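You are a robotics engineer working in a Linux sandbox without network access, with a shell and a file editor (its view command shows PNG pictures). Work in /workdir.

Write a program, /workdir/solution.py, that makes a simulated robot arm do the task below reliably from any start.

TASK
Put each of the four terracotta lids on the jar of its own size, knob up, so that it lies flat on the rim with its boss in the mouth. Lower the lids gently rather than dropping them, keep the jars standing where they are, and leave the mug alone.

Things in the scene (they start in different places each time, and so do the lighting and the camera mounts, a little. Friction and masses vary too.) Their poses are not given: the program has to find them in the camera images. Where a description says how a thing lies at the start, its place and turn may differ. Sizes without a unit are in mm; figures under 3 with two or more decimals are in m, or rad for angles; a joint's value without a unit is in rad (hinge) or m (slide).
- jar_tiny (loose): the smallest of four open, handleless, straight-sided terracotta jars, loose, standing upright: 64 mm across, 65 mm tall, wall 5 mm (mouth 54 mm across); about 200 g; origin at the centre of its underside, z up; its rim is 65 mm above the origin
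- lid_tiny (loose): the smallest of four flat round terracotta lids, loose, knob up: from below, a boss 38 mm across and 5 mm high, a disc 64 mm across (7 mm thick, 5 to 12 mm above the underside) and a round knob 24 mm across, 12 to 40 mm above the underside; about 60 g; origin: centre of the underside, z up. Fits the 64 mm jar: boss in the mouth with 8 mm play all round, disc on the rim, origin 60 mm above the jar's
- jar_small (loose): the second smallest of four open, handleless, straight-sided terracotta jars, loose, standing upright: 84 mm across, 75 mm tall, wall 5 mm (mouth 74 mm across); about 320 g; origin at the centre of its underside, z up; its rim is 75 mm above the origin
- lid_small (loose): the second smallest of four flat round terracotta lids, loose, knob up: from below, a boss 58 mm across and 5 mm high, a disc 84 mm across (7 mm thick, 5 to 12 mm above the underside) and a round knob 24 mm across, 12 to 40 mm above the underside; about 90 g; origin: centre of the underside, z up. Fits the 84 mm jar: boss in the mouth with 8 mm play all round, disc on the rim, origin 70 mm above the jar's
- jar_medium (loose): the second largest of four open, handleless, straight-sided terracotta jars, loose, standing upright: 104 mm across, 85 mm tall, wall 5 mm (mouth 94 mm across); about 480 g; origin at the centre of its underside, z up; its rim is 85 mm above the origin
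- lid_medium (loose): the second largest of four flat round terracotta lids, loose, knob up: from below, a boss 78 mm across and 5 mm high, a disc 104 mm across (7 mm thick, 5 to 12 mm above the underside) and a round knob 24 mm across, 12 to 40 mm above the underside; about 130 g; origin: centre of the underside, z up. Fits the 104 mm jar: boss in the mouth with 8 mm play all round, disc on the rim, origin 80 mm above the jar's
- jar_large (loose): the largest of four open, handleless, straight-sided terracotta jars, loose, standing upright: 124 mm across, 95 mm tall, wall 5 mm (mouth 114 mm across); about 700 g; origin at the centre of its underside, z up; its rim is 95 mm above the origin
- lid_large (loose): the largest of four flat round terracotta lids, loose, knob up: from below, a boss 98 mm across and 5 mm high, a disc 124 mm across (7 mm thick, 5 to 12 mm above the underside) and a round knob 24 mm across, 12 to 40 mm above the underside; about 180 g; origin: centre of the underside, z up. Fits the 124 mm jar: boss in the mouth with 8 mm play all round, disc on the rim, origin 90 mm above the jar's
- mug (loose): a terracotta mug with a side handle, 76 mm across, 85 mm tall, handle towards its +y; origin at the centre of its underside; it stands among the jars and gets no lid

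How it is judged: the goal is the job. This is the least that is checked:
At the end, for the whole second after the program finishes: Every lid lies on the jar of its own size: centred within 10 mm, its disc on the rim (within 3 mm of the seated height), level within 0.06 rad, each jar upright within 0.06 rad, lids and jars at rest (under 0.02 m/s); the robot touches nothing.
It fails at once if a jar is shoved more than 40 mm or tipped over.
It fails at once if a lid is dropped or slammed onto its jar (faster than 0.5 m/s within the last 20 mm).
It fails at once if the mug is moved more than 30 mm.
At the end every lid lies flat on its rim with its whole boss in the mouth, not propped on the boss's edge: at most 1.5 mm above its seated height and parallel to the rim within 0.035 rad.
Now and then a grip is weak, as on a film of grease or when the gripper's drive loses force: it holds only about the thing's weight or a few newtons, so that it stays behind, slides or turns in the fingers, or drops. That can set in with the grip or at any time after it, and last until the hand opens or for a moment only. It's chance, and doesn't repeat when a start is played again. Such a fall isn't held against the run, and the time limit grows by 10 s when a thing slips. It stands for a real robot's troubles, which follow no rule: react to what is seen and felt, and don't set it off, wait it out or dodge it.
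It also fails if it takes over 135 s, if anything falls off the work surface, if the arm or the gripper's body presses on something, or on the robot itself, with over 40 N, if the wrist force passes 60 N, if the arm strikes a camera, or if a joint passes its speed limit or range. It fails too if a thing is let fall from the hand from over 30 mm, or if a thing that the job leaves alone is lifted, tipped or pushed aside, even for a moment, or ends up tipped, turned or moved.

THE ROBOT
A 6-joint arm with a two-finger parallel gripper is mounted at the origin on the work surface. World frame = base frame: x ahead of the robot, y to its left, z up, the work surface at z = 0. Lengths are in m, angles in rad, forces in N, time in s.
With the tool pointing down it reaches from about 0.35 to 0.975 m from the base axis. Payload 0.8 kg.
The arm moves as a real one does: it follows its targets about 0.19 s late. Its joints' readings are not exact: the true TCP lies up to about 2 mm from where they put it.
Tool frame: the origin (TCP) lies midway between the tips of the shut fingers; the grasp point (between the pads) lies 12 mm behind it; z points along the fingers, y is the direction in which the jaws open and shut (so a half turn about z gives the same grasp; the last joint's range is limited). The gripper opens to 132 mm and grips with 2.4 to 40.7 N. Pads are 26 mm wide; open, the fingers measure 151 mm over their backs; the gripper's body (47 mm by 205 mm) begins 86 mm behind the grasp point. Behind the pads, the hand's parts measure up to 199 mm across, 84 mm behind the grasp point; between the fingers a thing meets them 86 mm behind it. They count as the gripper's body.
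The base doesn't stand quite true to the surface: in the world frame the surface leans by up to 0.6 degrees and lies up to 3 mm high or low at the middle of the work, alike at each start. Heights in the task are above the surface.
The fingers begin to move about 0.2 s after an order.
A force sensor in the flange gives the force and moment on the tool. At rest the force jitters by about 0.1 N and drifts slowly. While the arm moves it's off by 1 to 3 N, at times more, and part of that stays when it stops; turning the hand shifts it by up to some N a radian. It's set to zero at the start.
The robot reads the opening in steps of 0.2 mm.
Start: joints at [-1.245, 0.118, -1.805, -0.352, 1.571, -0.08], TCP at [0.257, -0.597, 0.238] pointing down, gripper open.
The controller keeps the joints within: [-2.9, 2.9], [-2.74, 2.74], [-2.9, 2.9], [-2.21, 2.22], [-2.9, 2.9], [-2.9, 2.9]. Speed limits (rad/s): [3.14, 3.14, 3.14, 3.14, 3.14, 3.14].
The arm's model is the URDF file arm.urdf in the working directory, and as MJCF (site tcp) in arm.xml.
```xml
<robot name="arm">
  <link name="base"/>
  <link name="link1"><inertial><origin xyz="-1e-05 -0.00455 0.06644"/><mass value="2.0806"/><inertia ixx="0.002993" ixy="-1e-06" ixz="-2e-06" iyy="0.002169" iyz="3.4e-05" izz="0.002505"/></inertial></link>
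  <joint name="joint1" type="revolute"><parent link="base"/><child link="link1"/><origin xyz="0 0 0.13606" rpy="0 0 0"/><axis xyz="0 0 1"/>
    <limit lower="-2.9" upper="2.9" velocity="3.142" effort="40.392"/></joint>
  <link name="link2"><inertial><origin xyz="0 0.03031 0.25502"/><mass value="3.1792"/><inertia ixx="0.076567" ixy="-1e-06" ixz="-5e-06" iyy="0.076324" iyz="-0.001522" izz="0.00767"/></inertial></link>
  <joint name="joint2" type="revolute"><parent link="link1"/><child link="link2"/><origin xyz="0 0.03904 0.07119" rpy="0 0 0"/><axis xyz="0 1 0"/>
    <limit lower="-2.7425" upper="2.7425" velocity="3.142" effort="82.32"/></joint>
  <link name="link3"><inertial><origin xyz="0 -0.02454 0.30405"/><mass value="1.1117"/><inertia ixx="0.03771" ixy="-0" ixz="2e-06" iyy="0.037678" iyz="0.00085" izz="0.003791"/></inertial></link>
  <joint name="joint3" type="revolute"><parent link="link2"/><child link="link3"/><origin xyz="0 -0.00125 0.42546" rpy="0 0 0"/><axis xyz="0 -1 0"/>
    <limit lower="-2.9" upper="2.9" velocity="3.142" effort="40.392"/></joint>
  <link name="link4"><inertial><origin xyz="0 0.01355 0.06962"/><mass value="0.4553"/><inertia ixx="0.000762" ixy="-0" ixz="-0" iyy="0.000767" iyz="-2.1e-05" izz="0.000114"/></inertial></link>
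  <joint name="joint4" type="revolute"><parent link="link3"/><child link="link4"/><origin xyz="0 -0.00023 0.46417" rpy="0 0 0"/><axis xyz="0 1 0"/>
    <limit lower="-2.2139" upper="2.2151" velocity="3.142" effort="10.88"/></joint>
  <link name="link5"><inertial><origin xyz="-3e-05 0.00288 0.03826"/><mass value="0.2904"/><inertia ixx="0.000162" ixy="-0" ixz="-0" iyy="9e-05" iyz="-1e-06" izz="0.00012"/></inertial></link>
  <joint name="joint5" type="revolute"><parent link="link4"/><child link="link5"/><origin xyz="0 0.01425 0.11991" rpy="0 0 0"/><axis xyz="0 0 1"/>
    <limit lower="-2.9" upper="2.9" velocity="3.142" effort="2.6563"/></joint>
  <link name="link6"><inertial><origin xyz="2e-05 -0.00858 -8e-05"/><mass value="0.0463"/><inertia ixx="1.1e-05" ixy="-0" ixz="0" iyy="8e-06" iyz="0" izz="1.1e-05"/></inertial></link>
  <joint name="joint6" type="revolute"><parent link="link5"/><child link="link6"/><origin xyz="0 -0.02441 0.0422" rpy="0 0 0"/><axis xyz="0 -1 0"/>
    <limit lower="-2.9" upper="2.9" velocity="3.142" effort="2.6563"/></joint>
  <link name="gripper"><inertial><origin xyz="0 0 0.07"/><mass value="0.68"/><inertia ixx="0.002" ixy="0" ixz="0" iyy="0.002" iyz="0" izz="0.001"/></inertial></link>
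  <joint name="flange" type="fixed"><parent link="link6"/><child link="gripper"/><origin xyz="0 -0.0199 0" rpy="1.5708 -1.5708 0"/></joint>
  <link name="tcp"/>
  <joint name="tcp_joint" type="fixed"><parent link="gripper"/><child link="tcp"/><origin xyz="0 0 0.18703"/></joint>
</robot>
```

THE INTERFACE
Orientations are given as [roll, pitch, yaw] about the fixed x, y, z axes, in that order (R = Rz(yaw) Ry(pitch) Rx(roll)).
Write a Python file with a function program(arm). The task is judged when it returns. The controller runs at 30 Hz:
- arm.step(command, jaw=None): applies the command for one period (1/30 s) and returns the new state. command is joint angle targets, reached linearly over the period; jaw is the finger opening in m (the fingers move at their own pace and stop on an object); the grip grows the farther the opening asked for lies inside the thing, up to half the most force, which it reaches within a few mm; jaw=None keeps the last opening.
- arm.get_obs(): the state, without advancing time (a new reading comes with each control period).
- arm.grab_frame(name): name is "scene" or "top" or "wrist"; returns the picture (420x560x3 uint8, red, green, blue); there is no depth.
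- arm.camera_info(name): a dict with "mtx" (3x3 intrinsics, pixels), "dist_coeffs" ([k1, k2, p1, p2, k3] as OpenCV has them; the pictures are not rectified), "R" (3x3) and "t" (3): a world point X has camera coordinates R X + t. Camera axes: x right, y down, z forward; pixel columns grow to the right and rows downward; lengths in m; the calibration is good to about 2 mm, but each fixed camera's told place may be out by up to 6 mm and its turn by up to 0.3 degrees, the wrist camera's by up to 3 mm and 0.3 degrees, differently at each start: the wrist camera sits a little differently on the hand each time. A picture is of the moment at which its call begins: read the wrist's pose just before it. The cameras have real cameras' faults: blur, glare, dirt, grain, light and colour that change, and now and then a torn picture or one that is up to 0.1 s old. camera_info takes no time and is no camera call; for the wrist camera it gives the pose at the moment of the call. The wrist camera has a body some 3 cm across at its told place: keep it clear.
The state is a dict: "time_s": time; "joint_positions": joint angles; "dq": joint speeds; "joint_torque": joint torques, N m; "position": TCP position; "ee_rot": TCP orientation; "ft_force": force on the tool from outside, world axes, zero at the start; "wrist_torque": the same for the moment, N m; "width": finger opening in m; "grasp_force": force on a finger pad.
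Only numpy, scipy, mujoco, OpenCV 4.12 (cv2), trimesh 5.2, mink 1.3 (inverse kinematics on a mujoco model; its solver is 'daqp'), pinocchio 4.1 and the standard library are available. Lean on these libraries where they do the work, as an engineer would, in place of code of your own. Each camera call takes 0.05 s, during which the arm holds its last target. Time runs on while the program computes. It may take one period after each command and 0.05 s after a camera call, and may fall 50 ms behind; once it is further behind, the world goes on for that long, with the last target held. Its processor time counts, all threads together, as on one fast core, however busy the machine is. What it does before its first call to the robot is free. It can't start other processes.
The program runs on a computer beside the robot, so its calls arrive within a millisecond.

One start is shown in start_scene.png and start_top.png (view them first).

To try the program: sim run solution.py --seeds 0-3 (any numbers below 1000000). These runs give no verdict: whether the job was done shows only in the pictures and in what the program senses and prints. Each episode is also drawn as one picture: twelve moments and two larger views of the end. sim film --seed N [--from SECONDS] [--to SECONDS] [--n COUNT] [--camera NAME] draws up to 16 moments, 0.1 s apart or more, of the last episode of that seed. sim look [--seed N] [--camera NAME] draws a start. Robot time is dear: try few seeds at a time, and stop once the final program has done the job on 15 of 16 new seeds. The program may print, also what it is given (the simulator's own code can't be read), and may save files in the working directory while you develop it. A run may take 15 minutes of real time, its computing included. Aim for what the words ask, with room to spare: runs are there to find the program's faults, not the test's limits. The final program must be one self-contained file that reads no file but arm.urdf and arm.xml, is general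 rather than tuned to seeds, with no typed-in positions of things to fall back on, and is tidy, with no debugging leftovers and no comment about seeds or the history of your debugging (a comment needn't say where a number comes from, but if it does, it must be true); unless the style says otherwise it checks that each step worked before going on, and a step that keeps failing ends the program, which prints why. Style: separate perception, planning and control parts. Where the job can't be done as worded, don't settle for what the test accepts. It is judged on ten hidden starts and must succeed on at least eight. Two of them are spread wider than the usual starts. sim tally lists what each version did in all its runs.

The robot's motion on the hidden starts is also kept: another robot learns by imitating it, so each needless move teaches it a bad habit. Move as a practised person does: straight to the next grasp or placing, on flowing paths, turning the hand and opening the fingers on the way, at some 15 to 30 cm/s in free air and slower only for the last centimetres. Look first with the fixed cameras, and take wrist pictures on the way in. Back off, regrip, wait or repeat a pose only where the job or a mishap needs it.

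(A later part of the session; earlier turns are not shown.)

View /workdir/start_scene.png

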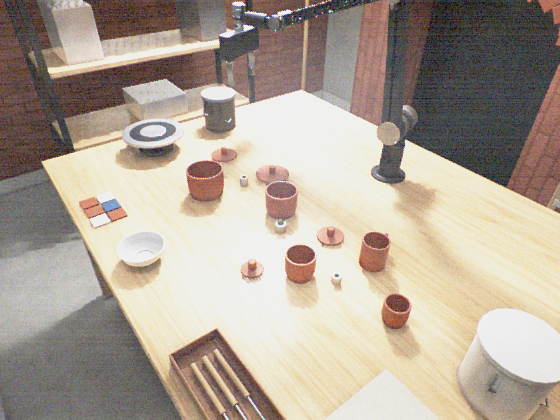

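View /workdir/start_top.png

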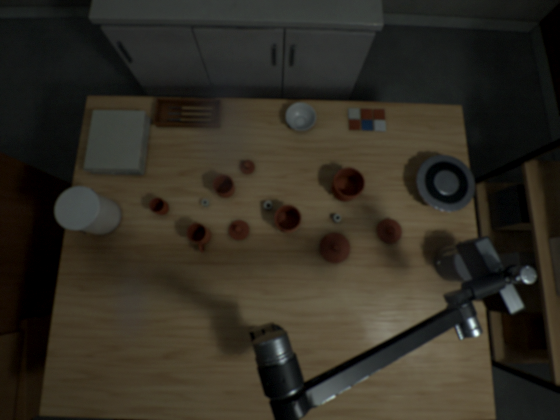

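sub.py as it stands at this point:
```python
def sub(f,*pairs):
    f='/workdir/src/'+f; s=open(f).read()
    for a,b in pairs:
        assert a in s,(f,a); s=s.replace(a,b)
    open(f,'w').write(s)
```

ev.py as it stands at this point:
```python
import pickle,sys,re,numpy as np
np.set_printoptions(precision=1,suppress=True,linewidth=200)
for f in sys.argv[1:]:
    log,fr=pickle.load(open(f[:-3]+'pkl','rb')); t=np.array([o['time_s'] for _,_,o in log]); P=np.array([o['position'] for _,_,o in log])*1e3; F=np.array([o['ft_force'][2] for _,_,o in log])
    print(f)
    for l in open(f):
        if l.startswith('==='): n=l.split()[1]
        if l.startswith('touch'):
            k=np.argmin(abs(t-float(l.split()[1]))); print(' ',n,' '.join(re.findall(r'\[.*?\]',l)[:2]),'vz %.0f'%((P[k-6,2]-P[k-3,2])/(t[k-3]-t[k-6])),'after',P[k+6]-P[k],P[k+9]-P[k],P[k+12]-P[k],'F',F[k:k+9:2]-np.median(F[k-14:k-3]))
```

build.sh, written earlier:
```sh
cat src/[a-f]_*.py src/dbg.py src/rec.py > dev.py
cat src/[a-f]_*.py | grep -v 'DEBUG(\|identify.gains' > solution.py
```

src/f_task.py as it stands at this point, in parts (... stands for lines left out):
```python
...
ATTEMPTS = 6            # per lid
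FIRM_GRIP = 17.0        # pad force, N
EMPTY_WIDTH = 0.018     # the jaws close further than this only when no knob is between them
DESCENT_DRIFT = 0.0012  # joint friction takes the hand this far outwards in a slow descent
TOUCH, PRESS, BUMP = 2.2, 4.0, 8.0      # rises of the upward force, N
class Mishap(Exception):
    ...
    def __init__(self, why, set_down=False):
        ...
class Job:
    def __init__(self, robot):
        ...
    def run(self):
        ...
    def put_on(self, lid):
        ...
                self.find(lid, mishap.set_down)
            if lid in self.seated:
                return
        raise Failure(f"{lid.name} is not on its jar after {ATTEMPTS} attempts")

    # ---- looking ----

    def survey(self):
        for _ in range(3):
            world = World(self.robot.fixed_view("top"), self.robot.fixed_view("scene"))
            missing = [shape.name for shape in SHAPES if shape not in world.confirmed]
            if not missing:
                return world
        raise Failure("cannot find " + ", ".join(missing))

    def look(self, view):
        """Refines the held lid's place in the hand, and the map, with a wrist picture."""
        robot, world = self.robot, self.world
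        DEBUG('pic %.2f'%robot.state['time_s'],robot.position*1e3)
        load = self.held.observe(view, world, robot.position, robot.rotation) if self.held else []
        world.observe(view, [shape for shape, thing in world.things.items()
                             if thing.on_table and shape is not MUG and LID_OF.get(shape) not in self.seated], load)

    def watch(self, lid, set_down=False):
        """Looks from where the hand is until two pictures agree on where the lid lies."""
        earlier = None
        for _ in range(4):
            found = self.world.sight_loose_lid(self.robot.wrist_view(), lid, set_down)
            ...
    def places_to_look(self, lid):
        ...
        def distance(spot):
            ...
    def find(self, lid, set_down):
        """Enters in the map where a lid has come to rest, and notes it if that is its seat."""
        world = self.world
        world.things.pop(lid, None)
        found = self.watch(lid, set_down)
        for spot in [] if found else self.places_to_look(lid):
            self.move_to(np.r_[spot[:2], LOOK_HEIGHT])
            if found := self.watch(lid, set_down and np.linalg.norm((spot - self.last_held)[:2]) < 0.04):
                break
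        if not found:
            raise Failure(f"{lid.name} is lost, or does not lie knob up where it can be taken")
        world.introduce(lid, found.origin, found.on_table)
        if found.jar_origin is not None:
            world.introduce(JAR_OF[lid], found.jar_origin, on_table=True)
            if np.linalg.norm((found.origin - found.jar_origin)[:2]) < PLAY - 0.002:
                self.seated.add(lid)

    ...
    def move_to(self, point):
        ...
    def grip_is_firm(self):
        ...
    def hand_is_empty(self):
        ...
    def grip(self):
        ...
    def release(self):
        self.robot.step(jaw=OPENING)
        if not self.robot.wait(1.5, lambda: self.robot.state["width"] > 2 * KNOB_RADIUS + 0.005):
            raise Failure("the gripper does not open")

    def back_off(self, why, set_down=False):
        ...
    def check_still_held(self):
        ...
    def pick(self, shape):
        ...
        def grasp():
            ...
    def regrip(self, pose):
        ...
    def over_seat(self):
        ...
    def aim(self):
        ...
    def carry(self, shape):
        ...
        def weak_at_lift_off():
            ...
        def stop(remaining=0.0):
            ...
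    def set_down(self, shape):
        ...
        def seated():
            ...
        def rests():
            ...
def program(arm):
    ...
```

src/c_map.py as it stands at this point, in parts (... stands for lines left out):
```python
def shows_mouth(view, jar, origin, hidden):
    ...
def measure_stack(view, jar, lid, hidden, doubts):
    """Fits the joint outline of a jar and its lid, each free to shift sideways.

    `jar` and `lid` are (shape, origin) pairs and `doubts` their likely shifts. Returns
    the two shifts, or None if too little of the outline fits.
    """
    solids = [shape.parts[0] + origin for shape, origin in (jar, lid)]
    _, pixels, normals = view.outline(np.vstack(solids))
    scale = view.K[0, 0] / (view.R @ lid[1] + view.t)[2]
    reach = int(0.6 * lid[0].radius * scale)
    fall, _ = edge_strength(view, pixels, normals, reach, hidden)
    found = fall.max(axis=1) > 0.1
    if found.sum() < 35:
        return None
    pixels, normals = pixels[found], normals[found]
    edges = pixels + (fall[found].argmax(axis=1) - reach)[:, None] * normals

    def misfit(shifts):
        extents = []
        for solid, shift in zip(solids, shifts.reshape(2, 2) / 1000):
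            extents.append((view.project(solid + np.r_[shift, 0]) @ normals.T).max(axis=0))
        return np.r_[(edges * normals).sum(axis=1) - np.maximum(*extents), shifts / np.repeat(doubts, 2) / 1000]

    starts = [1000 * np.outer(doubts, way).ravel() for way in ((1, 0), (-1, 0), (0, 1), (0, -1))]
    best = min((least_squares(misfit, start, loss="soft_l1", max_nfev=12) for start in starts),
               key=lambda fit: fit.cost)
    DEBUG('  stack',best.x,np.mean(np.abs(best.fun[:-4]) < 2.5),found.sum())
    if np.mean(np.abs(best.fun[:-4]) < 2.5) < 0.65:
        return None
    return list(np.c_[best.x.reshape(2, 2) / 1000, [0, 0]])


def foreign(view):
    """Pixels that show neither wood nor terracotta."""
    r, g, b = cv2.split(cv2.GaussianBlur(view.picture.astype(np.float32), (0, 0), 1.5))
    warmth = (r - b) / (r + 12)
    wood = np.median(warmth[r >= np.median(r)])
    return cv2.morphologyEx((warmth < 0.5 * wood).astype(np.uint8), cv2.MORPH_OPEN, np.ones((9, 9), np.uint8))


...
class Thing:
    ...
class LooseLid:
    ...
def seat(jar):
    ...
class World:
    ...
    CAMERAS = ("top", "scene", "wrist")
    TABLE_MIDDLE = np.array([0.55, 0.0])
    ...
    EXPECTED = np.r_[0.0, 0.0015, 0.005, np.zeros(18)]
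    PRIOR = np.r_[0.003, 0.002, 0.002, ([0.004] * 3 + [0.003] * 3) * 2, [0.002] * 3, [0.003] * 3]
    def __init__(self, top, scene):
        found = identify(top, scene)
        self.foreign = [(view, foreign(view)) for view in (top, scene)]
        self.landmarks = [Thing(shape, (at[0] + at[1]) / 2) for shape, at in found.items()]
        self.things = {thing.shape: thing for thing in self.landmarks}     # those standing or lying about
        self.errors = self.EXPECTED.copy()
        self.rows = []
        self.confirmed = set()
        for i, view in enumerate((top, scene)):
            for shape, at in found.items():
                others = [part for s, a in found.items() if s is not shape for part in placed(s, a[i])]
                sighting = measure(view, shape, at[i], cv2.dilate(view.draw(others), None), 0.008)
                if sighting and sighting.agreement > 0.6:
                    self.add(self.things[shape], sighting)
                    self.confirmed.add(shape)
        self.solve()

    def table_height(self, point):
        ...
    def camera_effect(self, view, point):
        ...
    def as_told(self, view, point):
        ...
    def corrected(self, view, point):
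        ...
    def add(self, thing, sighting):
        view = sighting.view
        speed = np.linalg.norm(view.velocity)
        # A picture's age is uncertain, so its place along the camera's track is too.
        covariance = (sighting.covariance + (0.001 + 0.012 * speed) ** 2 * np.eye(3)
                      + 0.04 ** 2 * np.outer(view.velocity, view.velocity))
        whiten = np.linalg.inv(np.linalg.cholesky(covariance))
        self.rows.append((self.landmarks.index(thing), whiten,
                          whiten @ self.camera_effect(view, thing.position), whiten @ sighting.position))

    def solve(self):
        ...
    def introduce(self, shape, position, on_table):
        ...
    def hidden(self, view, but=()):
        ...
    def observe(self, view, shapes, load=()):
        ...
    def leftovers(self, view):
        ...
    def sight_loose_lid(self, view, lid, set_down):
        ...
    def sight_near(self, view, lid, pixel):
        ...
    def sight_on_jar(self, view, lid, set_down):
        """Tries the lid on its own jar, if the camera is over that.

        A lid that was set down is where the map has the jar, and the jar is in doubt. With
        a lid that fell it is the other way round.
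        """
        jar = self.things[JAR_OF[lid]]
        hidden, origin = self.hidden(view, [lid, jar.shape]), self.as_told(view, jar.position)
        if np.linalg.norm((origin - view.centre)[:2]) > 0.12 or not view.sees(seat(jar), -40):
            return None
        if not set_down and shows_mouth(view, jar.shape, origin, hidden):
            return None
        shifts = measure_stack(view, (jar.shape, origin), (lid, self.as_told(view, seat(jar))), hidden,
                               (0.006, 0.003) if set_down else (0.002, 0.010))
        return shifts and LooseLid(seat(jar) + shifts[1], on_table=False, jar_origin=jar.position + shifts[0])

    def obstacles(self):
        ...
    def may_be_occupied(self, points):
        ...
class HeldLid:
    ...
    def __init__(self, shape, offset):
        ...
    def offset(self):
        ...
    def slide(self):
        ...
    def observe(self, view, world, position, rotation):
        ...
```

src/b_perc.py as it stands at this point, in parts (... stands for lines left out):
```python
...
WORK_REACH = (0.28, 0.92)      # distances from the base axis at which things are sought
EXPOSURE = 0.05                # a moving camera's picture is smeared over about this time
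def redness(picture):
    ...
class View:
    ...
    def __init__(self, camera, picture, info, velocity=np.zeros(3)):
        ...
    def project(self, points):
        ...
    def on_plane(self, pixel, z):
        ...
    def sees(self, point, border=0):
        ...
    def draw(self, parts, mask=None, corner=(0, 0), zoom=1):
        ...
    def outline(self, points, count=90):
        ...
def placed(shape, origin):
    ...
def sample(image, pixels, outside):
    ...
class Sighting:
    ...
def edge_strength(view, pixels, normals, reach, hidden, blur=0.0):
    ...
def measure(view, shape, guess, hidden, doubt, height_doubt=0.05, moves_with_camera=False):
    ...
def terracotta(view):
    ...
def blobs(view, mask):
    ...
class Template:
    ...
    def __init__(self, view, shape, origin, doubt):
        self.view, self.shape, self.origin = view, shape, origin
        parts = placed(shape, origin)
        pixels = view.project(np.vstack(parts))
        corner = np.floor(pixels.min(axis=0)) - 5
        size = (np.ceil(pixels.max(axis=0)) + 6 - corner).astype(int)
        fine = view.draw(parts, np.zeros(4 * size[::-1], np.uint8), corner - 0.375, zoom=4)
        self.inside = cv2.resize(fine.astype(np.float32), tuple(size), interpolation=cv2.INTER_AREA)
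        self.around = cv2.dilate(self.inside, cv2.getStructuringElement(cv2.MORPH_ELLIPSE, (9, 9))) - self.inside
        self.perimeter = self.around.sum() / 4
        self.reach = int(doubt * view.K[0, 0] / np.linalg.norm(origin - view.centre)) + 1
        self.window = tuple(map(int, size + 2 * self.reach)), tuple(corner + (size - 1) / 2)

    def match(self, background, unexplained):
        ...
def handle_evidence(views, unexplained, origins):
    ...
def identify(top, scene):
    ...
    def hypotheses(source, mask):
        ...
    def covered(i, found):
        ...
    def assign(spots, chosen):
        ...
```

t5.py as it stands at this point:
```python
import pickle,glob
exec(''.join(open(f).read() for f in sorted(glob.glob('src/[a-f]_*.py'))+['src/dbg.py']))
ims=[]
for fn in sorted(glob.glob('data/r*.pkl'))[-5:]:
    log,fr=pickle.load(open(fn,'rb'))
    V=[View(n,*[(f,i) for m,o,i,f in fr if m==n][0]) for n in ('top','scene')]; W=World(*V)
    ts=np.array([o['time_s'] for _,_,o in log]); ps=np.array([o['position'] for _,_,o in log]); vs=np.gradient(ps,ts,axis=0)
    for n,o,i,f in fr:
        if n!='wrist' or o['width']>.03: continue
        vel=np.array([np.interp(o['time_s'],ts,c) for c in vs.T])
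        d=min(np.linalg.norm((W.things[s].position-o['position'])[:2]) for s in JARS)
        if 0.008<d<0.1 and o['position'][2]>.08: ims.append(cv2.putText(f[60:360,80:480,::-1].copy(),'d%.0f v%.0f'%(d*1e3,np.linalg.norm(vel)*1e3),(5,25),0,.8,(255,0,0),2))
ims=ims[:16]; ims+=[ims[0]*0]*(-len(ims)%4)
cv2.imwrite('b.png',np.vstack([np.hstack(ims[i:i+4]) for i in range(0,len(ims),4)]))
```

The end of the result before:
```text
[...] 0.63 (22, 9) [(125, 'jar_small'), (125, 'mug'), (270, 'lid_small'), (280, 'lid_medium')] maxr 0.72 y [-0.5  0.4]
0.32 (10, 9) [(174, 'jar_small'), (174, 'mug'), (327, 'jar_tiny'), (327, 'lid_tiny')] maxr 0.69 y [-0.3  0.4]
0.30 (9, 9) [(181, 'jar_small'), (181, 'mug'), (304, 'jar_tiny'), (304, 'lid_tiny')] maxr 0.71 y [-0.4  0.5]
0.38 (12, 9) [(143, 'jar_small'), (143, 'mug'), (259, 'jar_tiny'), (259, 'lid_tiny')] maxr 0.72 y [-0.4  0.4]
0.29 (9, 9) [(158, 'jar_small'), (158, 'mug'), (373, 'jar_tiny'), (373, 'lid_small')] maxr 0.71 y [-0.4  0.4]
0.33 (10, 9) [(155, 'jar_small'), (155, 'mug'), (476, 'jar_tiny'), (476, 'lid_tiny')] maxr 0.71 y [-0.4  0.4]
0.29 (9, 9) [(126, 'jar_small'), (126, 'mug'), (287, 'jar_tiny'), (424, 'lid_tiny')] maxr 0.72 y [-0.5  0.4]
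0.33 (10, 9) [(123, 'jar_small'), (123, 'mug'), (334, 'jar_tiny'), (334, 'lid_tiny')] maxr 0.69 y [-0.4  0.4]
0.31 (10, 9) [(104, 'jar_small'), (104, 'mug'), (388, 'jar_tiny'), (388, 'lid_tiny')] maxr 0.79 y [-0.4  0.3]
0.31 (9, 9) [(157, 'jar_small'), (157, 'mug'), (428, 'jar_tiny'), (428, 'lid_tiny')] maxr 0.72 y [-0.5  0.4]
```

```bash
cd /workdir; python3 - <<'E'
from sub import sub
s=open('src/f_task.py').read()
i=s.index('    def survey'); j=s.index('    def look(')
s=s[:i]+'''    def survey(self):
        """Maps the things with the fixed cameras, and takes a closer look only at any left in doubt."""
        for _ in range(3):
            world = World(self.robot.fixed_view("top"), self.robot.fixed_view("scene"))
            if len(world.confirmed) == len(SHAPES):
                return world
        for shape, thing in world.things.items():
            if shape not in world.confirmed:
                self.move_to(np.r_[thing.position[:2], self.robot.pose[2]])
                for _ in range(3):
                    world.observe(self.robot.wrist_view(), [shape])
        if missing := [shape.name for shape in SHAPES if shape not in world.confirmed]:
            raise Failure("cannot find " + ", ".join(missing))
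        return world

'''+s[j:]
open('src/f_task.py','w').write(s)
sub('c_map.py',("                    self.confirmed.add(shape)\n",""),
("whiten @ sighting.position))\n","whiten @ sighting.position))\n        self.confirmed.add(thing.shape)\n"),
("        self.rows = []\n        self.confirmed = set()\n","        self.rows = []          # whitened measurements: landmark, its weights, the errors' weights, value\n        self.confirmed = set()  # shapes whose outline has been measured\n"),
("""        self.landmarks = [Thing(shape, (at[0] + at[1]) / 2) for shape, at in found.items()]
""","""        if not found:
            raise Failure("no pottery is to be seen")
        self.landmarks = [Thing(shape, (at[0] + at[1]) / 2) for shape, at in found.items()]
"""))
sub('b_perc.py',("        self.view, self.shape, self.origin = view, shape, origin","        self.view, self.shape, self.origin = view, shape, origin"))
sub('dbg.py',("def FINAL","def FINAL"))
E
sed -i 's/^_carry=Job.carry.*/_carry=Job.carry; _done=set()/' src/miss.py
sh build.sh; sim run dev_miss.py --seeds 16 | grep -v drawn; grep "touch\|MISH" $(ls data/r*_*.txt | tail -1) | cut -c1-90; sim run dev_drop.py --seeds 17-19;  sim run dev.py --seeds 20-23 | grep -v drawn; python3 ev.py $(ls data/r*_*.txt | tail -4)
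```

```text
seed 16: ran (53.81 s, 0.47 s of it while the program computed)
  peaks (forces smoothed over 0.04 s; joint_speed as a share of its limit): {'wrist_N': 5.36, 'joint_speed': 0.47}
  printed:
    TEST miss lid_tiny [ -1.9 -11.9   0. ]
    lid_tiny: it did not come down as expected; checking how it lies
    TEST miss lid_medium [ 9.3 -7.6  0. ]
    lid_medium: it did not come down as expected; checking how it lies
    TEST miss lid_large [-9.7 -7.   0. ]
    lid_large: it did not come down as expected; checking how it lies
    TEST miss lid_small [-6.2 10.3  0. ]
    lid_small: it did not come down as expected; checking how it lies
    final lid_tiny [-0.   1.8] [0.2 1. ]
    final lid_small [ 2.5 -2.2] [-2.   0.6]
    final lid_medium [0.3 0.2] [-1.   1.9]
    final lid_large [0.9 0.7] [-0.5  2.5]
    All four lids are on their jars.
    data/r1799222985_99d7.pkl
1 run
touch 6.23 [ 0.3 -1.   4. ] [-0.5 -0.1  4.1] 0.0
MISHAP 7.47 it did not come down as expected; checking how it lies
touch 11.17 [ 0.5 -0.1 -0.4] [-0.5  0.1 -0.4] 0.0
touch 16.72 [ 0.6 -0.2  4.4] [-0.5 -0.4  4.6] 0.0
MISHAP 17.95 it did not come down as expected; checking how it lies
touch 21.68 [ 0.5 -0.1 -1. ] [ 0.3  0.2 -0. ] 0.0
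touch 27.72 [0.6 0.8 4.3] [0.1 0.  4.4] 0.0
MISHAP 28.95 it did not come down as expected; checking how it lies
touch 32.62 [0.4 0.6 0.8] [-0.1  0.5  1.5] 0.0
touch 38.58 [ 0.5 -2.2  4.6] [-0.3 -2.5  4.7] 0.0
MISHAP 39.82 it did not come down as expected; checking how it lies
touch 43.53 [0.7 0.1 0.7] [ 0.1 -0.1  1. ] 0.0
seed 17: ran (34.48 s, 0.38 s of it while the program computed)
  peaks (forces smoothed over 0.04 s; joint_speed as a share of its limit): {'wrist_N': 3.21, 'joint_speed': 0.34}
  printed:
    TEST drop at 6.0 [443.7 136.9 133.3]
    lid_small: it slipped out of the fingers
    TEST drop at 19.2 [482.  -55.9 121.2]
    lid_medium: it slipped out of the fingers
    TEST drop at 29.7 [626.8  52.6 151.8]
    lid_large: it slipped out of the fingers
    Stopped: lid_large is lost, or does not lie knob up where it can be taken
    data/r1799223063_29ad.pkl
seed 18: ran (32.2 s, 0.62 s of it while the program computed)
  peaks (forces smoothed over 0.04 s; joint_speed as a share of its limit): {'wrist_N': 3.26, 'joint_speed': 0.39}
  printed:
    lid_medium: it slipped out of the fingers
    lid_large: the grip went weak; taking a new one
    TEST drop at 23.4 [531.5 266.8 122.4]
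    lid_tiny: it slipped out of the fingers
    Stopped: lid_tiny is lost, or does not lie knob up where it can be taken
    data/r1799223062_3375.pkl
seed 19: ran (8.94 s, 0.41 s of it while the program computed)
  peaks (forces smoothed over 0.04 s; joint_speed as a share of its limit): {'wrist_N': 3.06, 'joint_speed': 0.28}
  printed:
    TEST drop at 5.9 [ 443.7 -206.2  112.7]
    Stopped: the gripper does not open
    data/r1799223062_568c.pkl
seed 17 drawn, picture: /workdir/pics/film_43_17.png
seed 18 drawn, picture: /workdir/pics/film_43_18.png
seed 19 drawn, picture: /workdir/pics/film_43_19.png
3 run
seed 20: ran (38.93 s, 0.39 s of it while the program computed)
  peaks (forces smoothed over 0.04 s; joint_speed as a share of its limit): {'wrist_N': 3.78, 'joint_speed': 0.56}
  printed:
    final lid_tiny [-0.1  0.5] [-0.5  0.2]
    final lid_small [-1.2 -1.1] [-0.2  0. ]
    final lid_medium [-0.1  0.8] [ 1.2 -0.9]
    final lid_large [ 0.6 -1.3] [-0.3  0.4]
    All four lids are on their jars.
    data/r1799223134_0cb1.pkl
seed 21: ran (39.65 s, 0.33 s of it while the program computed)
  peaks (forces smoothed over 0.04 s; joint_speed as a share of its limit): {'wrist_N': 4.02, 'joint_speed': 0.46}
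  printed:
    final lid_tiny [ 0.4 -1.1] [-0.3  0.8]
    final lid_small [-2.1 -1. ] [0.6 0.8]
    final lid_medium [ 0.3 -1.1] [0.5 0. ]
    final lid_large [1.8 1.4] [-0.3 -1.4]
    All four lids are on their jars.
    data/r1799223134_6695.pkl
seed 22: ran (38.89 s, 0.39 s of it while the program computed)
  peaks (forces smoothed over 0.04 s; joint_speed as a share of its limit): {'wrist_N': 4.72, 'joint_speed': 0.51}
  printed:
    lid_large: the grip went weak; taking a new one
    final lid_tiny [1.1 1.5] [ 0.8 -0.1]
    final lid_small [0.5 0.7] [ 0.3 -0.4]
    final lid_medium [ 0.3 -0.1] [-0.6 -0.6]
    final lid_large [-1.4  1. ] [ 0.6 -1.9]
    All four lids are on their jars.
    data/r1799223134_0f68.pkl
seed 23: ran (36.58 s, 0.63 s of it while the program computed)
  peaks (forces smoothed over 0.04 s; joint_speed as a share of its limit): {'wrist_N': 6.82, 'joint_speed': 0.57}
  printed:
    lid_tiny: the grip went weak; taking a new one
    final lid_tiny [1.4 1.7] [-0.1 -1.5]
    final lid_small [1.6 2.6] [-0.9 -2.6]
    final lid_medium [2.7 2.8] [-2.8 -3.3]
    final lid_large [-0.1 -0.3] [ 0.8 -0. ]
    All four lids are on their jars.
    data/r1799223134_790c.pkl
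4 run
data/r1799223134_0cb1.txt
  lid_medium [ 0.2 -0.1 -0.3] [-0.2 -0.4 -0. ] vz 15 after [-0.1  0.2 -0.2] [-3.7 -2.4 -4. ] [-2.9 -1.7  1.1] F [3.  2.6 2.8 3.3 1.8]
  lid_small [ 0.  -0.2 -0.5] [-0.8  0.3 -0.5] vz 18 after [-1.3  0.9 -0. ] [-3.6  2.3 -0.6] [-4.2  2.4  1.9] F [3.4 3.2 2.2 2.  1.1]
  lid_large [ 0.1 -0.2 -0.9] [-0.5  0.1 -0.9] vz 13 after [0.  0.1 0. ] [-3.7  2.9 -3.4] [-2.5  2.8  1.5] F [3.3 3.4 3.2 2.6 0.8]
  lid_tiny [-0.6 -0.1 -0.2] [-1.   0.3  0.2] vz 19 after [-0.8  0.8  0. ] [-2.6  2.2 -0.3] [-2.2  1.9  1.8] F [2.6 3.  1.2 0.8 0.5]
data/r1799223134_0f68.txt
  lid_tiny [ 0.6  0.9 -0.8] [-0.1  0.9 -0.8] vz 12 after [ 0. -0. -0.] [-5.5  0.9 -4.9] [-3.6  0.9  1.2] F [4.2 4.  3.8 2.7 0.3]
  lid_large [ 0.4  0.1 -0.4] [-0.4 -0.2 -0.3] vz 17 after [-1.3 -1.4  0. ] [-3.8 -2.9 -0.8] [-4.7 -2.9  1.4] F [4.1 2.9 2.1 2.  1.6]
  lid_small [0.5 0.3 0.1] [-0.   0.   0.2] vz 14 after [0. 0. 0.] [-5.4 -1.5 -4.7] [-3.7 -0.7  1.3] F [4.2 3.9 3.6 4.1 0.4]
  lid_medium [ 0.5  0.2 -0.2] [-0.2 -0.1 -0.2] vz 13 after [-1.  -0.5  0. ] [-5.  -2.2 -2.4] [-3.2 -1.6  1.2] F [4.1 3.7 2.6 2.7 1.1]
data/r1799223134_6695.txt
  lid_large [ 0.3  0.1 -2.1] [-0.4 -0.3 -2.1] vz 16 after [-0.2 -0.3  0. ] [-3.6 -2.4 -2.3] [-3.3 -2.2  1.9] F [3.2 3.  2.4 2.6 1.8]
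  lid_tiny [ 0.  -0.2  0.8] [-0.6  0.3  0.8] vz 18 after [0.1 0.  0. ] [-3.7  3.3 -4. ] [-2.1  2.7  1.5] F [2.7 4.2 3.2 3.1 1.2]
  lid_small [-0.1 -0.1  0. ] [-0.8  0.4  0.1] vz 19 after [-0.7  0.4  0. ] [-4.1  2.  -1.9] [-3.7  1.7  1.9] F [2.6 2.9 2.2 2.3 1.3]
  lid_medium [ 0.7 -0.1 -0.7] [-0.  -0.3 -0.7] vz 11 after [-0.1 -0.1  0. ] [-5.4 -1.7 -4.3] [-3.3 -0.6 -0.1] F [3.8 3.5 3.3 3.1 0.3]
data/r1799223134_790c.txt
  lid_large [ 0.3 -0.  -0.5] [-0.4  0.2 -0.4] vz 14 after [-0.1  0.   0. ] [-4.4  1.1 -2.9] [-3.7  0.9  1.7] F [3.2 2.5 2.4 2.6 0.7]
  lid_medium [-0.4 -0.4 -1.1] [-0.9 -0.6 -0.6] vz 18 after [-1.  -0.7  0. ] [-3.1 -0.8 -0.2] [-4.  -1.   1.8] F [3.7 0.9 0.5 0.1 0.3]
  lid_small [-0.   0.1 -0.2] [-0.9 -0.3 -0.1] vz 18 after [-0.   0.1 -0. ] [-4.4 -1.1 -3.6] [-3.2 -0.7  1.5] F [3.4 3.7 1.9 2.7 1.5]
  lid_tiny [ 0.8  0.5 -0. ] [ 0.3  0.1 -0. ] vz 8 after [-0.4 -0.3 -0. ] [-4.3 -4.1 -4.2] [-2.4 -2.9 -0.3] F [4.4 5.6 5.4 3.1 1. ]
```

```bash
cd /workdir; tail -22 data/r1799223063_29ad.txt | cut -c1-120; tail -22 data/r1799223062_3375.txt | cut -c1-120; grep -B8 -A14 -m1 MISH data/r1799223062_3375.txt | cut -c1-120; python3 pl.py data/r1799223063_29ad.pkl 30.3 40; cp b.png c.png;  python3 pl.py data/r1799223062_3375.pkl 24.3 40; python3 -c "
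import cv2,numpy as np
cv2.imwrite('b.png',np.vstack([cv2.imread(n)[:1176] for n in ('c.png','b.png')]))"
```

View /workdir/b.png

```text
  see lid_tiny [-0.6 -0.2  0.8] 0.39 1.00 v93
MISHAP 30.48 it slipped out of the fingers
  mouth 0.4696969696969697
  sight 30.48 None
  mouth 0.44776119402985076
  stack [ -0.3   0.5  -4.2 -23.4] 0.5964912280701754 57
  sight 30.63 None
  mouth 0.43283582089552236
  stack [ -0.1   0.5  -4.  -23.5] 0.5535714285714286 56
  sight 30.78 None
  mouth 0.4411764705882353
  stack [ -0.1   0.4  -4.  -23.4] 0.6140350877192983 57
  sight 30.93 None
  spots []
  mouth 0.5584415584415584
  sight 32.58 None
  mouth 0.5526315789473685
  sight 32.73 None
  mouth 0.5526315789473685
  sight 32.88 None
  mouth 0.5526315789473685
  sight 33.03 None
 [ 312.  -703.8   10. ]
 [ 551.5  250.4   10. ]
 [ 619.3  330.8   10. ]
 [ 123.2 -855.4   10. ]
 [ 599.6 -541.7   10. ]
 [ 330.7 -678.8   10. ]]
  sight 26.67 None
  sight 26.82 None
  sight 26.97 None
  sight 27.12 None
  sight 28.37 None
  sight 28.52 None
  sight 28.67 None
  sight 28.82 None
  mouth 0.989010989010989
  sight 30.30 None
  mouth 0.989010989010989
  sight 30.45 None
  mouth 0.989010989010989
  sight 30.60 None
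  mouth 0.989010989010989
  sight 30.75 None
pic 3.43 [ 649.2 -227.3   61.2]
  see lid_medium [ 1.4 -0.2  4. ] 0.68 1.00 v105
pic 3.72 [ 655.2 -222.8   34.1]
  see lid_medium [ 0.3 -0.2  2.9] 0.68 1.00 v79
grip 4.33 0.023549999999999998 20.351205468177795
arch [118.7 149.2] lack 0.0 yaw -2.48
pic 4.37 [ 657.  -223.3   19.1]
  held [-0.4  0.4 17.9] [-0.1  0.  20.3] 0.57 0.94
MISHAP 5.25 it slipped out of the fingers
  fit 0.0 [ 655.2 -222.2    1. ] -1.3478949266338953 0.7555555555555555 0.9855072463768116
  sight 5.25 [ 655.7 -221.9   -1.3]
  fit 0.0 [ 655.2 -222.2    0.6] -1.3256292689461442 0.8333333333333334 1.0
  sight 5.40 [ 655.7 -222.    -1.3]
===== lid_medium
arch [120.5  93.7] lack 0.0 yaw -2.48
pic 5.48 [ 651.2 -219.3  118.7]
  see lid_large [-0.1 -2.2  3.2] 0.41 0.97 v7
  see lid_medium [-0.4 -0.2  1.8] 0.83 0.99 v7
pic 5.77 [ 656.  -221.2  118.5]
  see lid_large [ 1.7 -2.8  1.6] 0.42 0.97 v54
  see lid_medium [ 1.4 -0.7  1.5] 0.87 1.00 v54
pic 6.12 [ 660.  -223.1   65.5]
  see lid_large [-0.2 -0.7  0.8] 0.22 1.00 v152
```

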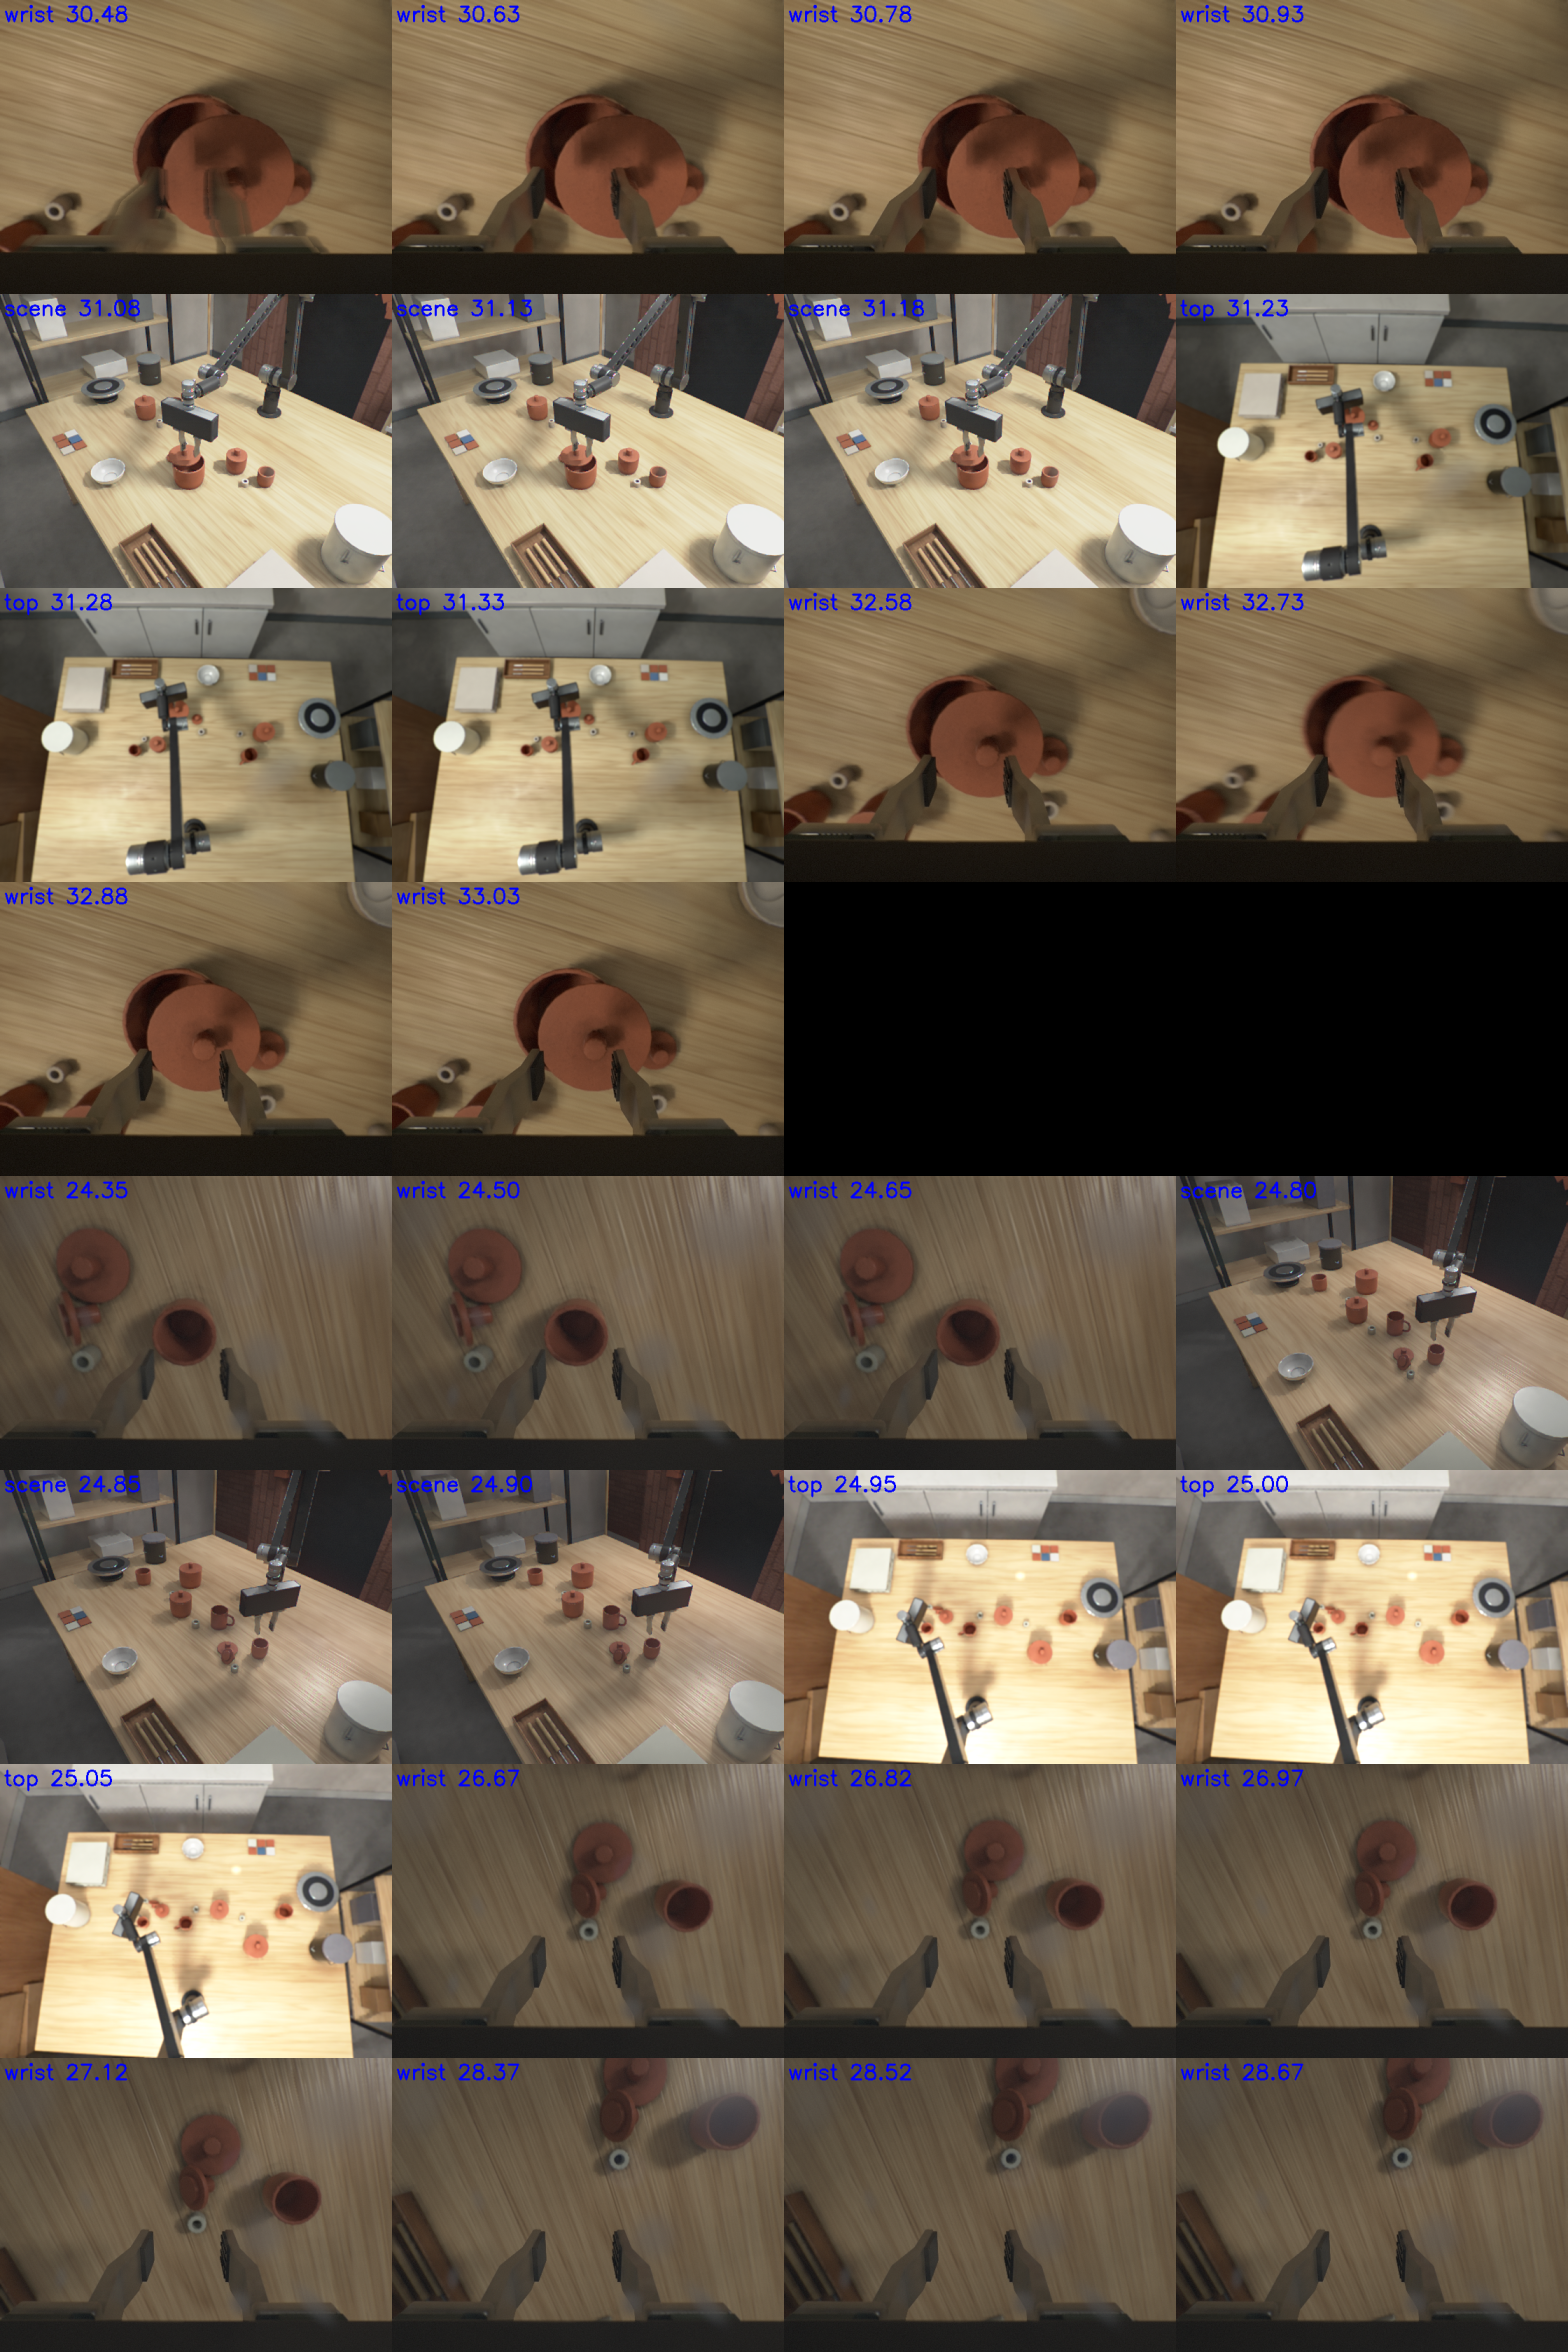

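```bash
cd /workdir; python3 - <<'E'
from sub import sub
s=open('src/c_map.py').read()
i=s.index('    solids = ['); j=s.index('def foreign')
s=s[:i]+'''    solids = [shape.parts[0] + origin for shape, origin in (jar, lid)]
    _, pixels, normals = view.outline(np.vstack(solids))
    reach = int(0.8 * lid[0].radius * view.K[0, 0] / (view.R @ lid[1] + view.t)[2])
    fall, _ = edge_strength(view, pixels, normals, reach, hidden)
    edges = pixels + (fall.argmax(axis=1) - reach)[:, None] * normals
    inside, outside = (sample(view.red, (edges + step * normals)[None], 0)[0] for step in (-4, 4))
    edges = edges[(fall.max(axis=1) > 0.1) & (outside < 0.5 * inside)]
    if len(edges) < 35:
        return None

    def misfit(shifts_mm):
        beyond = [(edges @ normals.T - (view.project(solid + np.r_[shift, 0]) @ normals.T).max(axis=0)).max(axis=1)
                  for solid, shift in zip(solids, shifts_mm.reshape(2, 2) / 1000)]
        return np.r_[np.minimum(*beyond), shifts_mm / np.repeat(doubts, 2) / 1000]

    starts = [1000 * np.outer(doubts, way).ravel() for way in ((1, 0), (-1, 0), (0, 1), (0, -1))]
    best = min((least_squares(misfit, start, loss="soft_l1", max_nfev=12) for start in starts),
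               key=lambda fit: fit.cost)
    DEBUG('  stack',best.x,np.mean(np.abs(best.fun[:-4]) < 3),len(edges))
    if np.mean(np.abs(best.fun[:-4]) < 3) < 0.7:
        return None
    return list(np.c_[best.x.reshape(2, 2) / 1000, [0, 0]])


'''+s[j:]
open('src/c_map.py','w').write(s)
sub('c_map.py',("""        if not set_down and shows_mouth(view, jar.shape, origin, hidden):
            return None
""",""),
("""        return shifts and LooseLid(""","""        if shifts is None:
            return None
        overhangs = np.linalg.norm(shifts[1] - shifts[0]) > 0.012
        if not (set_down or overhangs) and shows_mouth(view, jar.shape, origin + shifts[0], hidden):
            return None
        return LooseLid("""))
sub('f_task.py',("""        self.robot.step(jaw=OPENING)
        if not""","""        self.robot.step(jaw=OPENING)
        if not"""))
E
cat > t10.py <<'E'
import pickle,glob,sys,time
exec(''.join(open(f).read() for f in sorted(glob.glob('src/[a-f]_*.py'))+['src/dbg.py']))
for fn,k,t0,t1,sd in [('1799223063_29ad',3,30.3,34,False),('1799223062_3375',0,24,31,False),('1799222631_430f',0,5,11,False),('1799222631_608b',1,18.4,20.3,False),('1799222525_6371',1,7.8,8.1,True),('1799222525_6371',3,19,19.2,True),('1799222525_6371',2,44,44.2,False),('1799223134_790c',2,28,40,False)]:
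    log,fr=pickle.load(open('data/r%s.pkl'%fn,'rb'))
    W=World(*[View(n,np.median([f for m,o,i,f in fr if m==n][:3],0).astype(np.uint8),[i for m,o,i,f in fr if m==n][0]) for n in ('top','scene')]); W.things.pop(LIDS[k]); print(fn)
    for n,o,i,f in fr:
        if n=='wrist' and t0<o['time_s']<t1:
            v=View(n,f,i); R=Rotation.from_euler('xyz',o['ee_rot']).as_matrix(); v.hand=[p@R.T+o['position'] for p in hand_parts(o['width'])]
            LOG.clear(); t=time.process_time(); r=W.sight_loose_lid(v,LIDS[k],sd); print('  %.1f %.0fms'%(o['time_s'],1e3*(time.process_time()-t)),r and r.origin*1e3,LOG)
n=0
for f in sorted(glob.glob('data/r*.pkl')):
    log,fr=pickle.load(open(f,'rb')); G=np.array([o['grasp_force'] for _,_,o in log]); J=[j for _,j,_ in log]; Wd=np.array([o['width'] for _,_,o in log]); last=None; on=None
    for k in range(1,len(G)):
        if J[k] is not None: last=J[k]
        if last==0 and G[k]>17 and on is None: on=k; n+=1
        if last!=0: on=None
        if on and on>0 and G[k]<17: print(f[-9:],'dip after %.1f s'%((k-on)/30),G[k:k+12:2]); on=-1
print(n)
E
OMP_NUM_THREADS=1 python3 t10.py
```

```text
1799223063_29ad
  30.5 47ms [631.9  96.4  89.6] ['  stack [ -0.6  -1.7  -6.8 -39.6] 0.9629629629629629 54']
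  30.6 45ms [632.5  97.7  89.6] ['  stack [ -0.7  -1.8  -6.2 -38.3] 0.9622641509433962 53']
  30.8 45ms [632.5  97.7  89.6] ['  stack [ -0.7  -1.7  -6.2 -38.3] 0.9615384615384616 52']
  30.9 44ms [632.6  97.7  89.6] ['  stack [ -0.7  -1.7  -6.1 -38.3] 0.9629629629629629 54']
  32.6 39ms [632.3  98.3  89.6] ['  stack [ -0.7  -1.9  -6.4 -37.7] 0.9344262295081968 61']
  32.7 42ms [632.3  98.4  89.6] ['  stack [ -0.4  -2.5  -6.4 -37.6] 0.9024390243902439 41']
  32.9 42ms [632.5  98.2  89.6] ['  stack [ -0.5  -1.7  -6.2 -37.8] 0.9166666666666666 60']
  33.0 47ms [632.6  98.4  89.6] ['  stack [ -0.4  -1.7  -6.2 -37.6] 0.9333333333333333 60']
1799223062_3375
  24.2 31ms None ['  stack [-3.1  1.2 -5.5 -1.4] 1.0 39', '  mouth 0.9428571428571428']
  24.4 31ms None ['  stack [-2.6  0.6 -4.9 -2. ] 1.0 54', '  mouth 0.9111111111111111']
  24.5 33ms None ['  stack [-3.8 -0.3 -4.9 -2. ] 1.0 57', '  mouth 0.9222222222222223']
  24.6 32ms None ['  stack [-3.   0.5 -4.9 -2. ] 1.0 57', '  mouth 0.9010989010989011']
  26.7 8ms None []
  26.8 7ms None []
  27.0 8ms None []
  27.1 10ms None []
  28.4 10ms None []
  28.5 11ms None []
  28.7 10ms None []
  28.8 13ms None []
  30.3 33ms None ['  stack [-3.2  0.6 -3.9 -1.9] 1.0 69', '  mouth 0.989010989010989']
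  30.4 32ms None ['  stack [-4.2  0.9 -3.9 -2.1] 1.0 68', '  mouth 0.989010989010989']
  30.6 33ms None ['  stack [-3.6  1.  -3.9 -1.8] 1.0 66', '  mouth 0.989010989010989']
  30.8 32ms None ['  stack [-3.6  0.8 -3.9 -1.9] 1.0 64', '  mouth 0.989010989010989']
1799222631_430f
  5.4 6ms None []
  5.6 30ms None ['  stack [-1.5 -0.5  0.5 -1.8] 1.0 44', '  mouth 0.9204545454545454']
  5.7 32ms None ['  stack [-1.4 -0.2  0.7 -1.5] 0.9791666666666666 48', '  mouth 0.9090909090909091']
  5.9 33ms None ['  stack [-1.4 -0.8  0.5 -1.7] 1.0 48', '  mouth 0.9540229885057471']
  8.1 35ms [ 548.6 -161.4   59.5] ['  stack [ -1.5  -1.  -26.6 -26.1] 1.0 52']
  8.3 37ms [ 543.6 -161.9   59.5] ['  stack [ -1.2  -0.7 -31.6 -26.6] 1.0 57']
  8.4 33ms None ['  stack [-1.2 -0.6 -4.6 -3.3] 1.0 57', '  mouth 0.989010989010989']
  8.6 36ms None ['  stack [-1.3 -0.7 -4.7 -3.5] 1.0 56', '  mouth 0.989010989010989']
  10.0 32ms None ['  stack [-1.8 -0.9  0.4 -2.4] 1.0 66', '  mouth 0.989010989010989']
  10.1 31ms None ['  stack [-2.  -0.8  0.3 -2.3] 1.0 70', '  mouth 0.989010989010989']
  10.3 31ms None ['  stack [-2.  -0.7  0.2 -2.3] 1.0 67', '  mouth 0.989010989010989']
  10.4 30ms None ['  stack [-2.  -0.9  0.2 -2.3] 1.0 69', '  mouth 0.989010989010989']
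1799222631_608b
  18.5 36ms None ['  stack [0.  0.8 0.8 0.1] 1.0 39', '  mouth 0.7605633802816901']
  18.6 35ms None ['  stack [-0.1  0.2  1.1  0.2] 1.0 47', '  mouth 0.84']
  18.8 35ms None ['  stack [-0.   0.1  1.2  0.3] 0.9791666666666666 48', '  mouth 0.8734177215189873']
  18.9 35ms None ['  stack [-0.   0.1  1.3  0.3] 1.0 46', '  mouth 0.8082191780821918']
  20.1 47ms None ['  stack [-0.3 -0.3  1.1  0.6] 1.0 74', '  mouth 0.945054945054945']
  20.3 47ms None ['  stack [-0.2 -0.2  1.1  0.6] 1.0 79', '  mouth 0.967032967032967']
1799222525_6371
  7.9 24ms [699.9 -66.4  69.2] ['  stack [ -1.7  -0.4 -12.3  -6.6] 0.9859154929577465 71']
  8.0 26ms [699.9 -66.4  69.2] ['  stack [ -0.8  -0.7 -12.3  -6.6] 0.9863013698630136 73']
1799222525_6371
  19.0 28ms [570.    8.6  89.3] ['  stack [ -2.   -2.   -2.6 -15.5] 1.0 65']
  19.2 27ms [570.1   8.6  89.3] ['  stack [ -2.1  -2.   -2.5 -15.4] 1.0 65']
1799222525_6371
  44.0 9ms [314.9 308.3  85.7] ['  fit 0.085 [314.9 308.3  85.7] 84.90290350313794 0.3111111111111111 0.9655172413793104']
  44.2 10ms [314.9 308.3  85.6] ['  fit 0.085 [314.9 308.3  85.6] 84.8979715660421 0.3111111111111111 0.9333333333333333']
1799223134_790c
  28.9 5ms None []
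  30.9 5ms None []
  32.8 31ms [422.2 184.7  79.6] ['  stack [-3.1 -4.8  2.2 -1.9] 1.0 60', '  mouth 0.0']
  35.2 12ms None []
60603.pkl dip after 0.2 s [4.5 4.3 4.2 3.6 0.  0. ]
60655.pkl dip after 0.2 s [15.2  1.4  1.4  1.4  0.   0. ]
99468.pkl dip after 2.5 s [14.2 20.4 20.3 20.3 20.3 20.4]
99953.pkl dip after 0.2 s [15.2  3.   2.9  2.9  0.   0. ]
11586.pkl dip after 0.4 s [15.2  4.8 20.3 20.4 20.3 20.3]
_83dd.pkl dip after 1.6 s [11.9  7.   6.8  6.8  6.8  6.8]
_d5f5.pkl dip after 0.1 s [15.5 13.6 13.5 13.5 12.8  0. ]
_6371.pkl dip after 0.1 s [13.6  9.5  9.3  9.3  9.3  9.3]
_430f.pkl dip after 0.1 s [0. 0. 0. 0. 0. 0.]
_608b.pkl dip after 0.1 s [ 0.   0.  20.4 20.4 20.4  0. ]
_608b.pkl dip after 0.0 s [ 0.   0.  17.  20.4 20.4 20.3]
_608b.pkl dip after 0.1 s [0. 0. 0. 0. 0. 0.]
_b56e.pkl dip after 0.1 s [0. 0. 0. 0. 0. 0.]
_b56e.pkl dip after 0.1 s [0. 0. 0. 0. 0. 0.]
_b56e.pkl dip after 0.1 s [0. 0. 0. 0. 0. 0.]
_3375.pkl dip after 0.5 s [0. 0. 0. 0. 0. 0.]
_3375.pkl dip after 0.1 s [11.7  6.7  6.4  6.4  6.4  6.4]
_3375.pkl dip after 0.1 s [0. 0. 0. 0. 0. 0.]
_568c.pkl dip after 0.1 s [ 0.   0.  20.4 20.4 20.4 20.3]
_29ad.pkl dip after 0.0 s [0. 0. 0. 0. 0. 0.]
_29ad.pkl dip after 0.1 s [0. 0. 0. 0. 0. 0.]
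_29ad.pkl dip after 0.1 s [0. 0. 0. 0. 0. 0.]
_0f68.pkl dip after 0.1 s [8.8 5.1 4.9 4.9 4.9 4.9]
_790c.pkl dip after 0.1 s [11.4  3.5  3.3  3.2  3.2  3.2]
128
```

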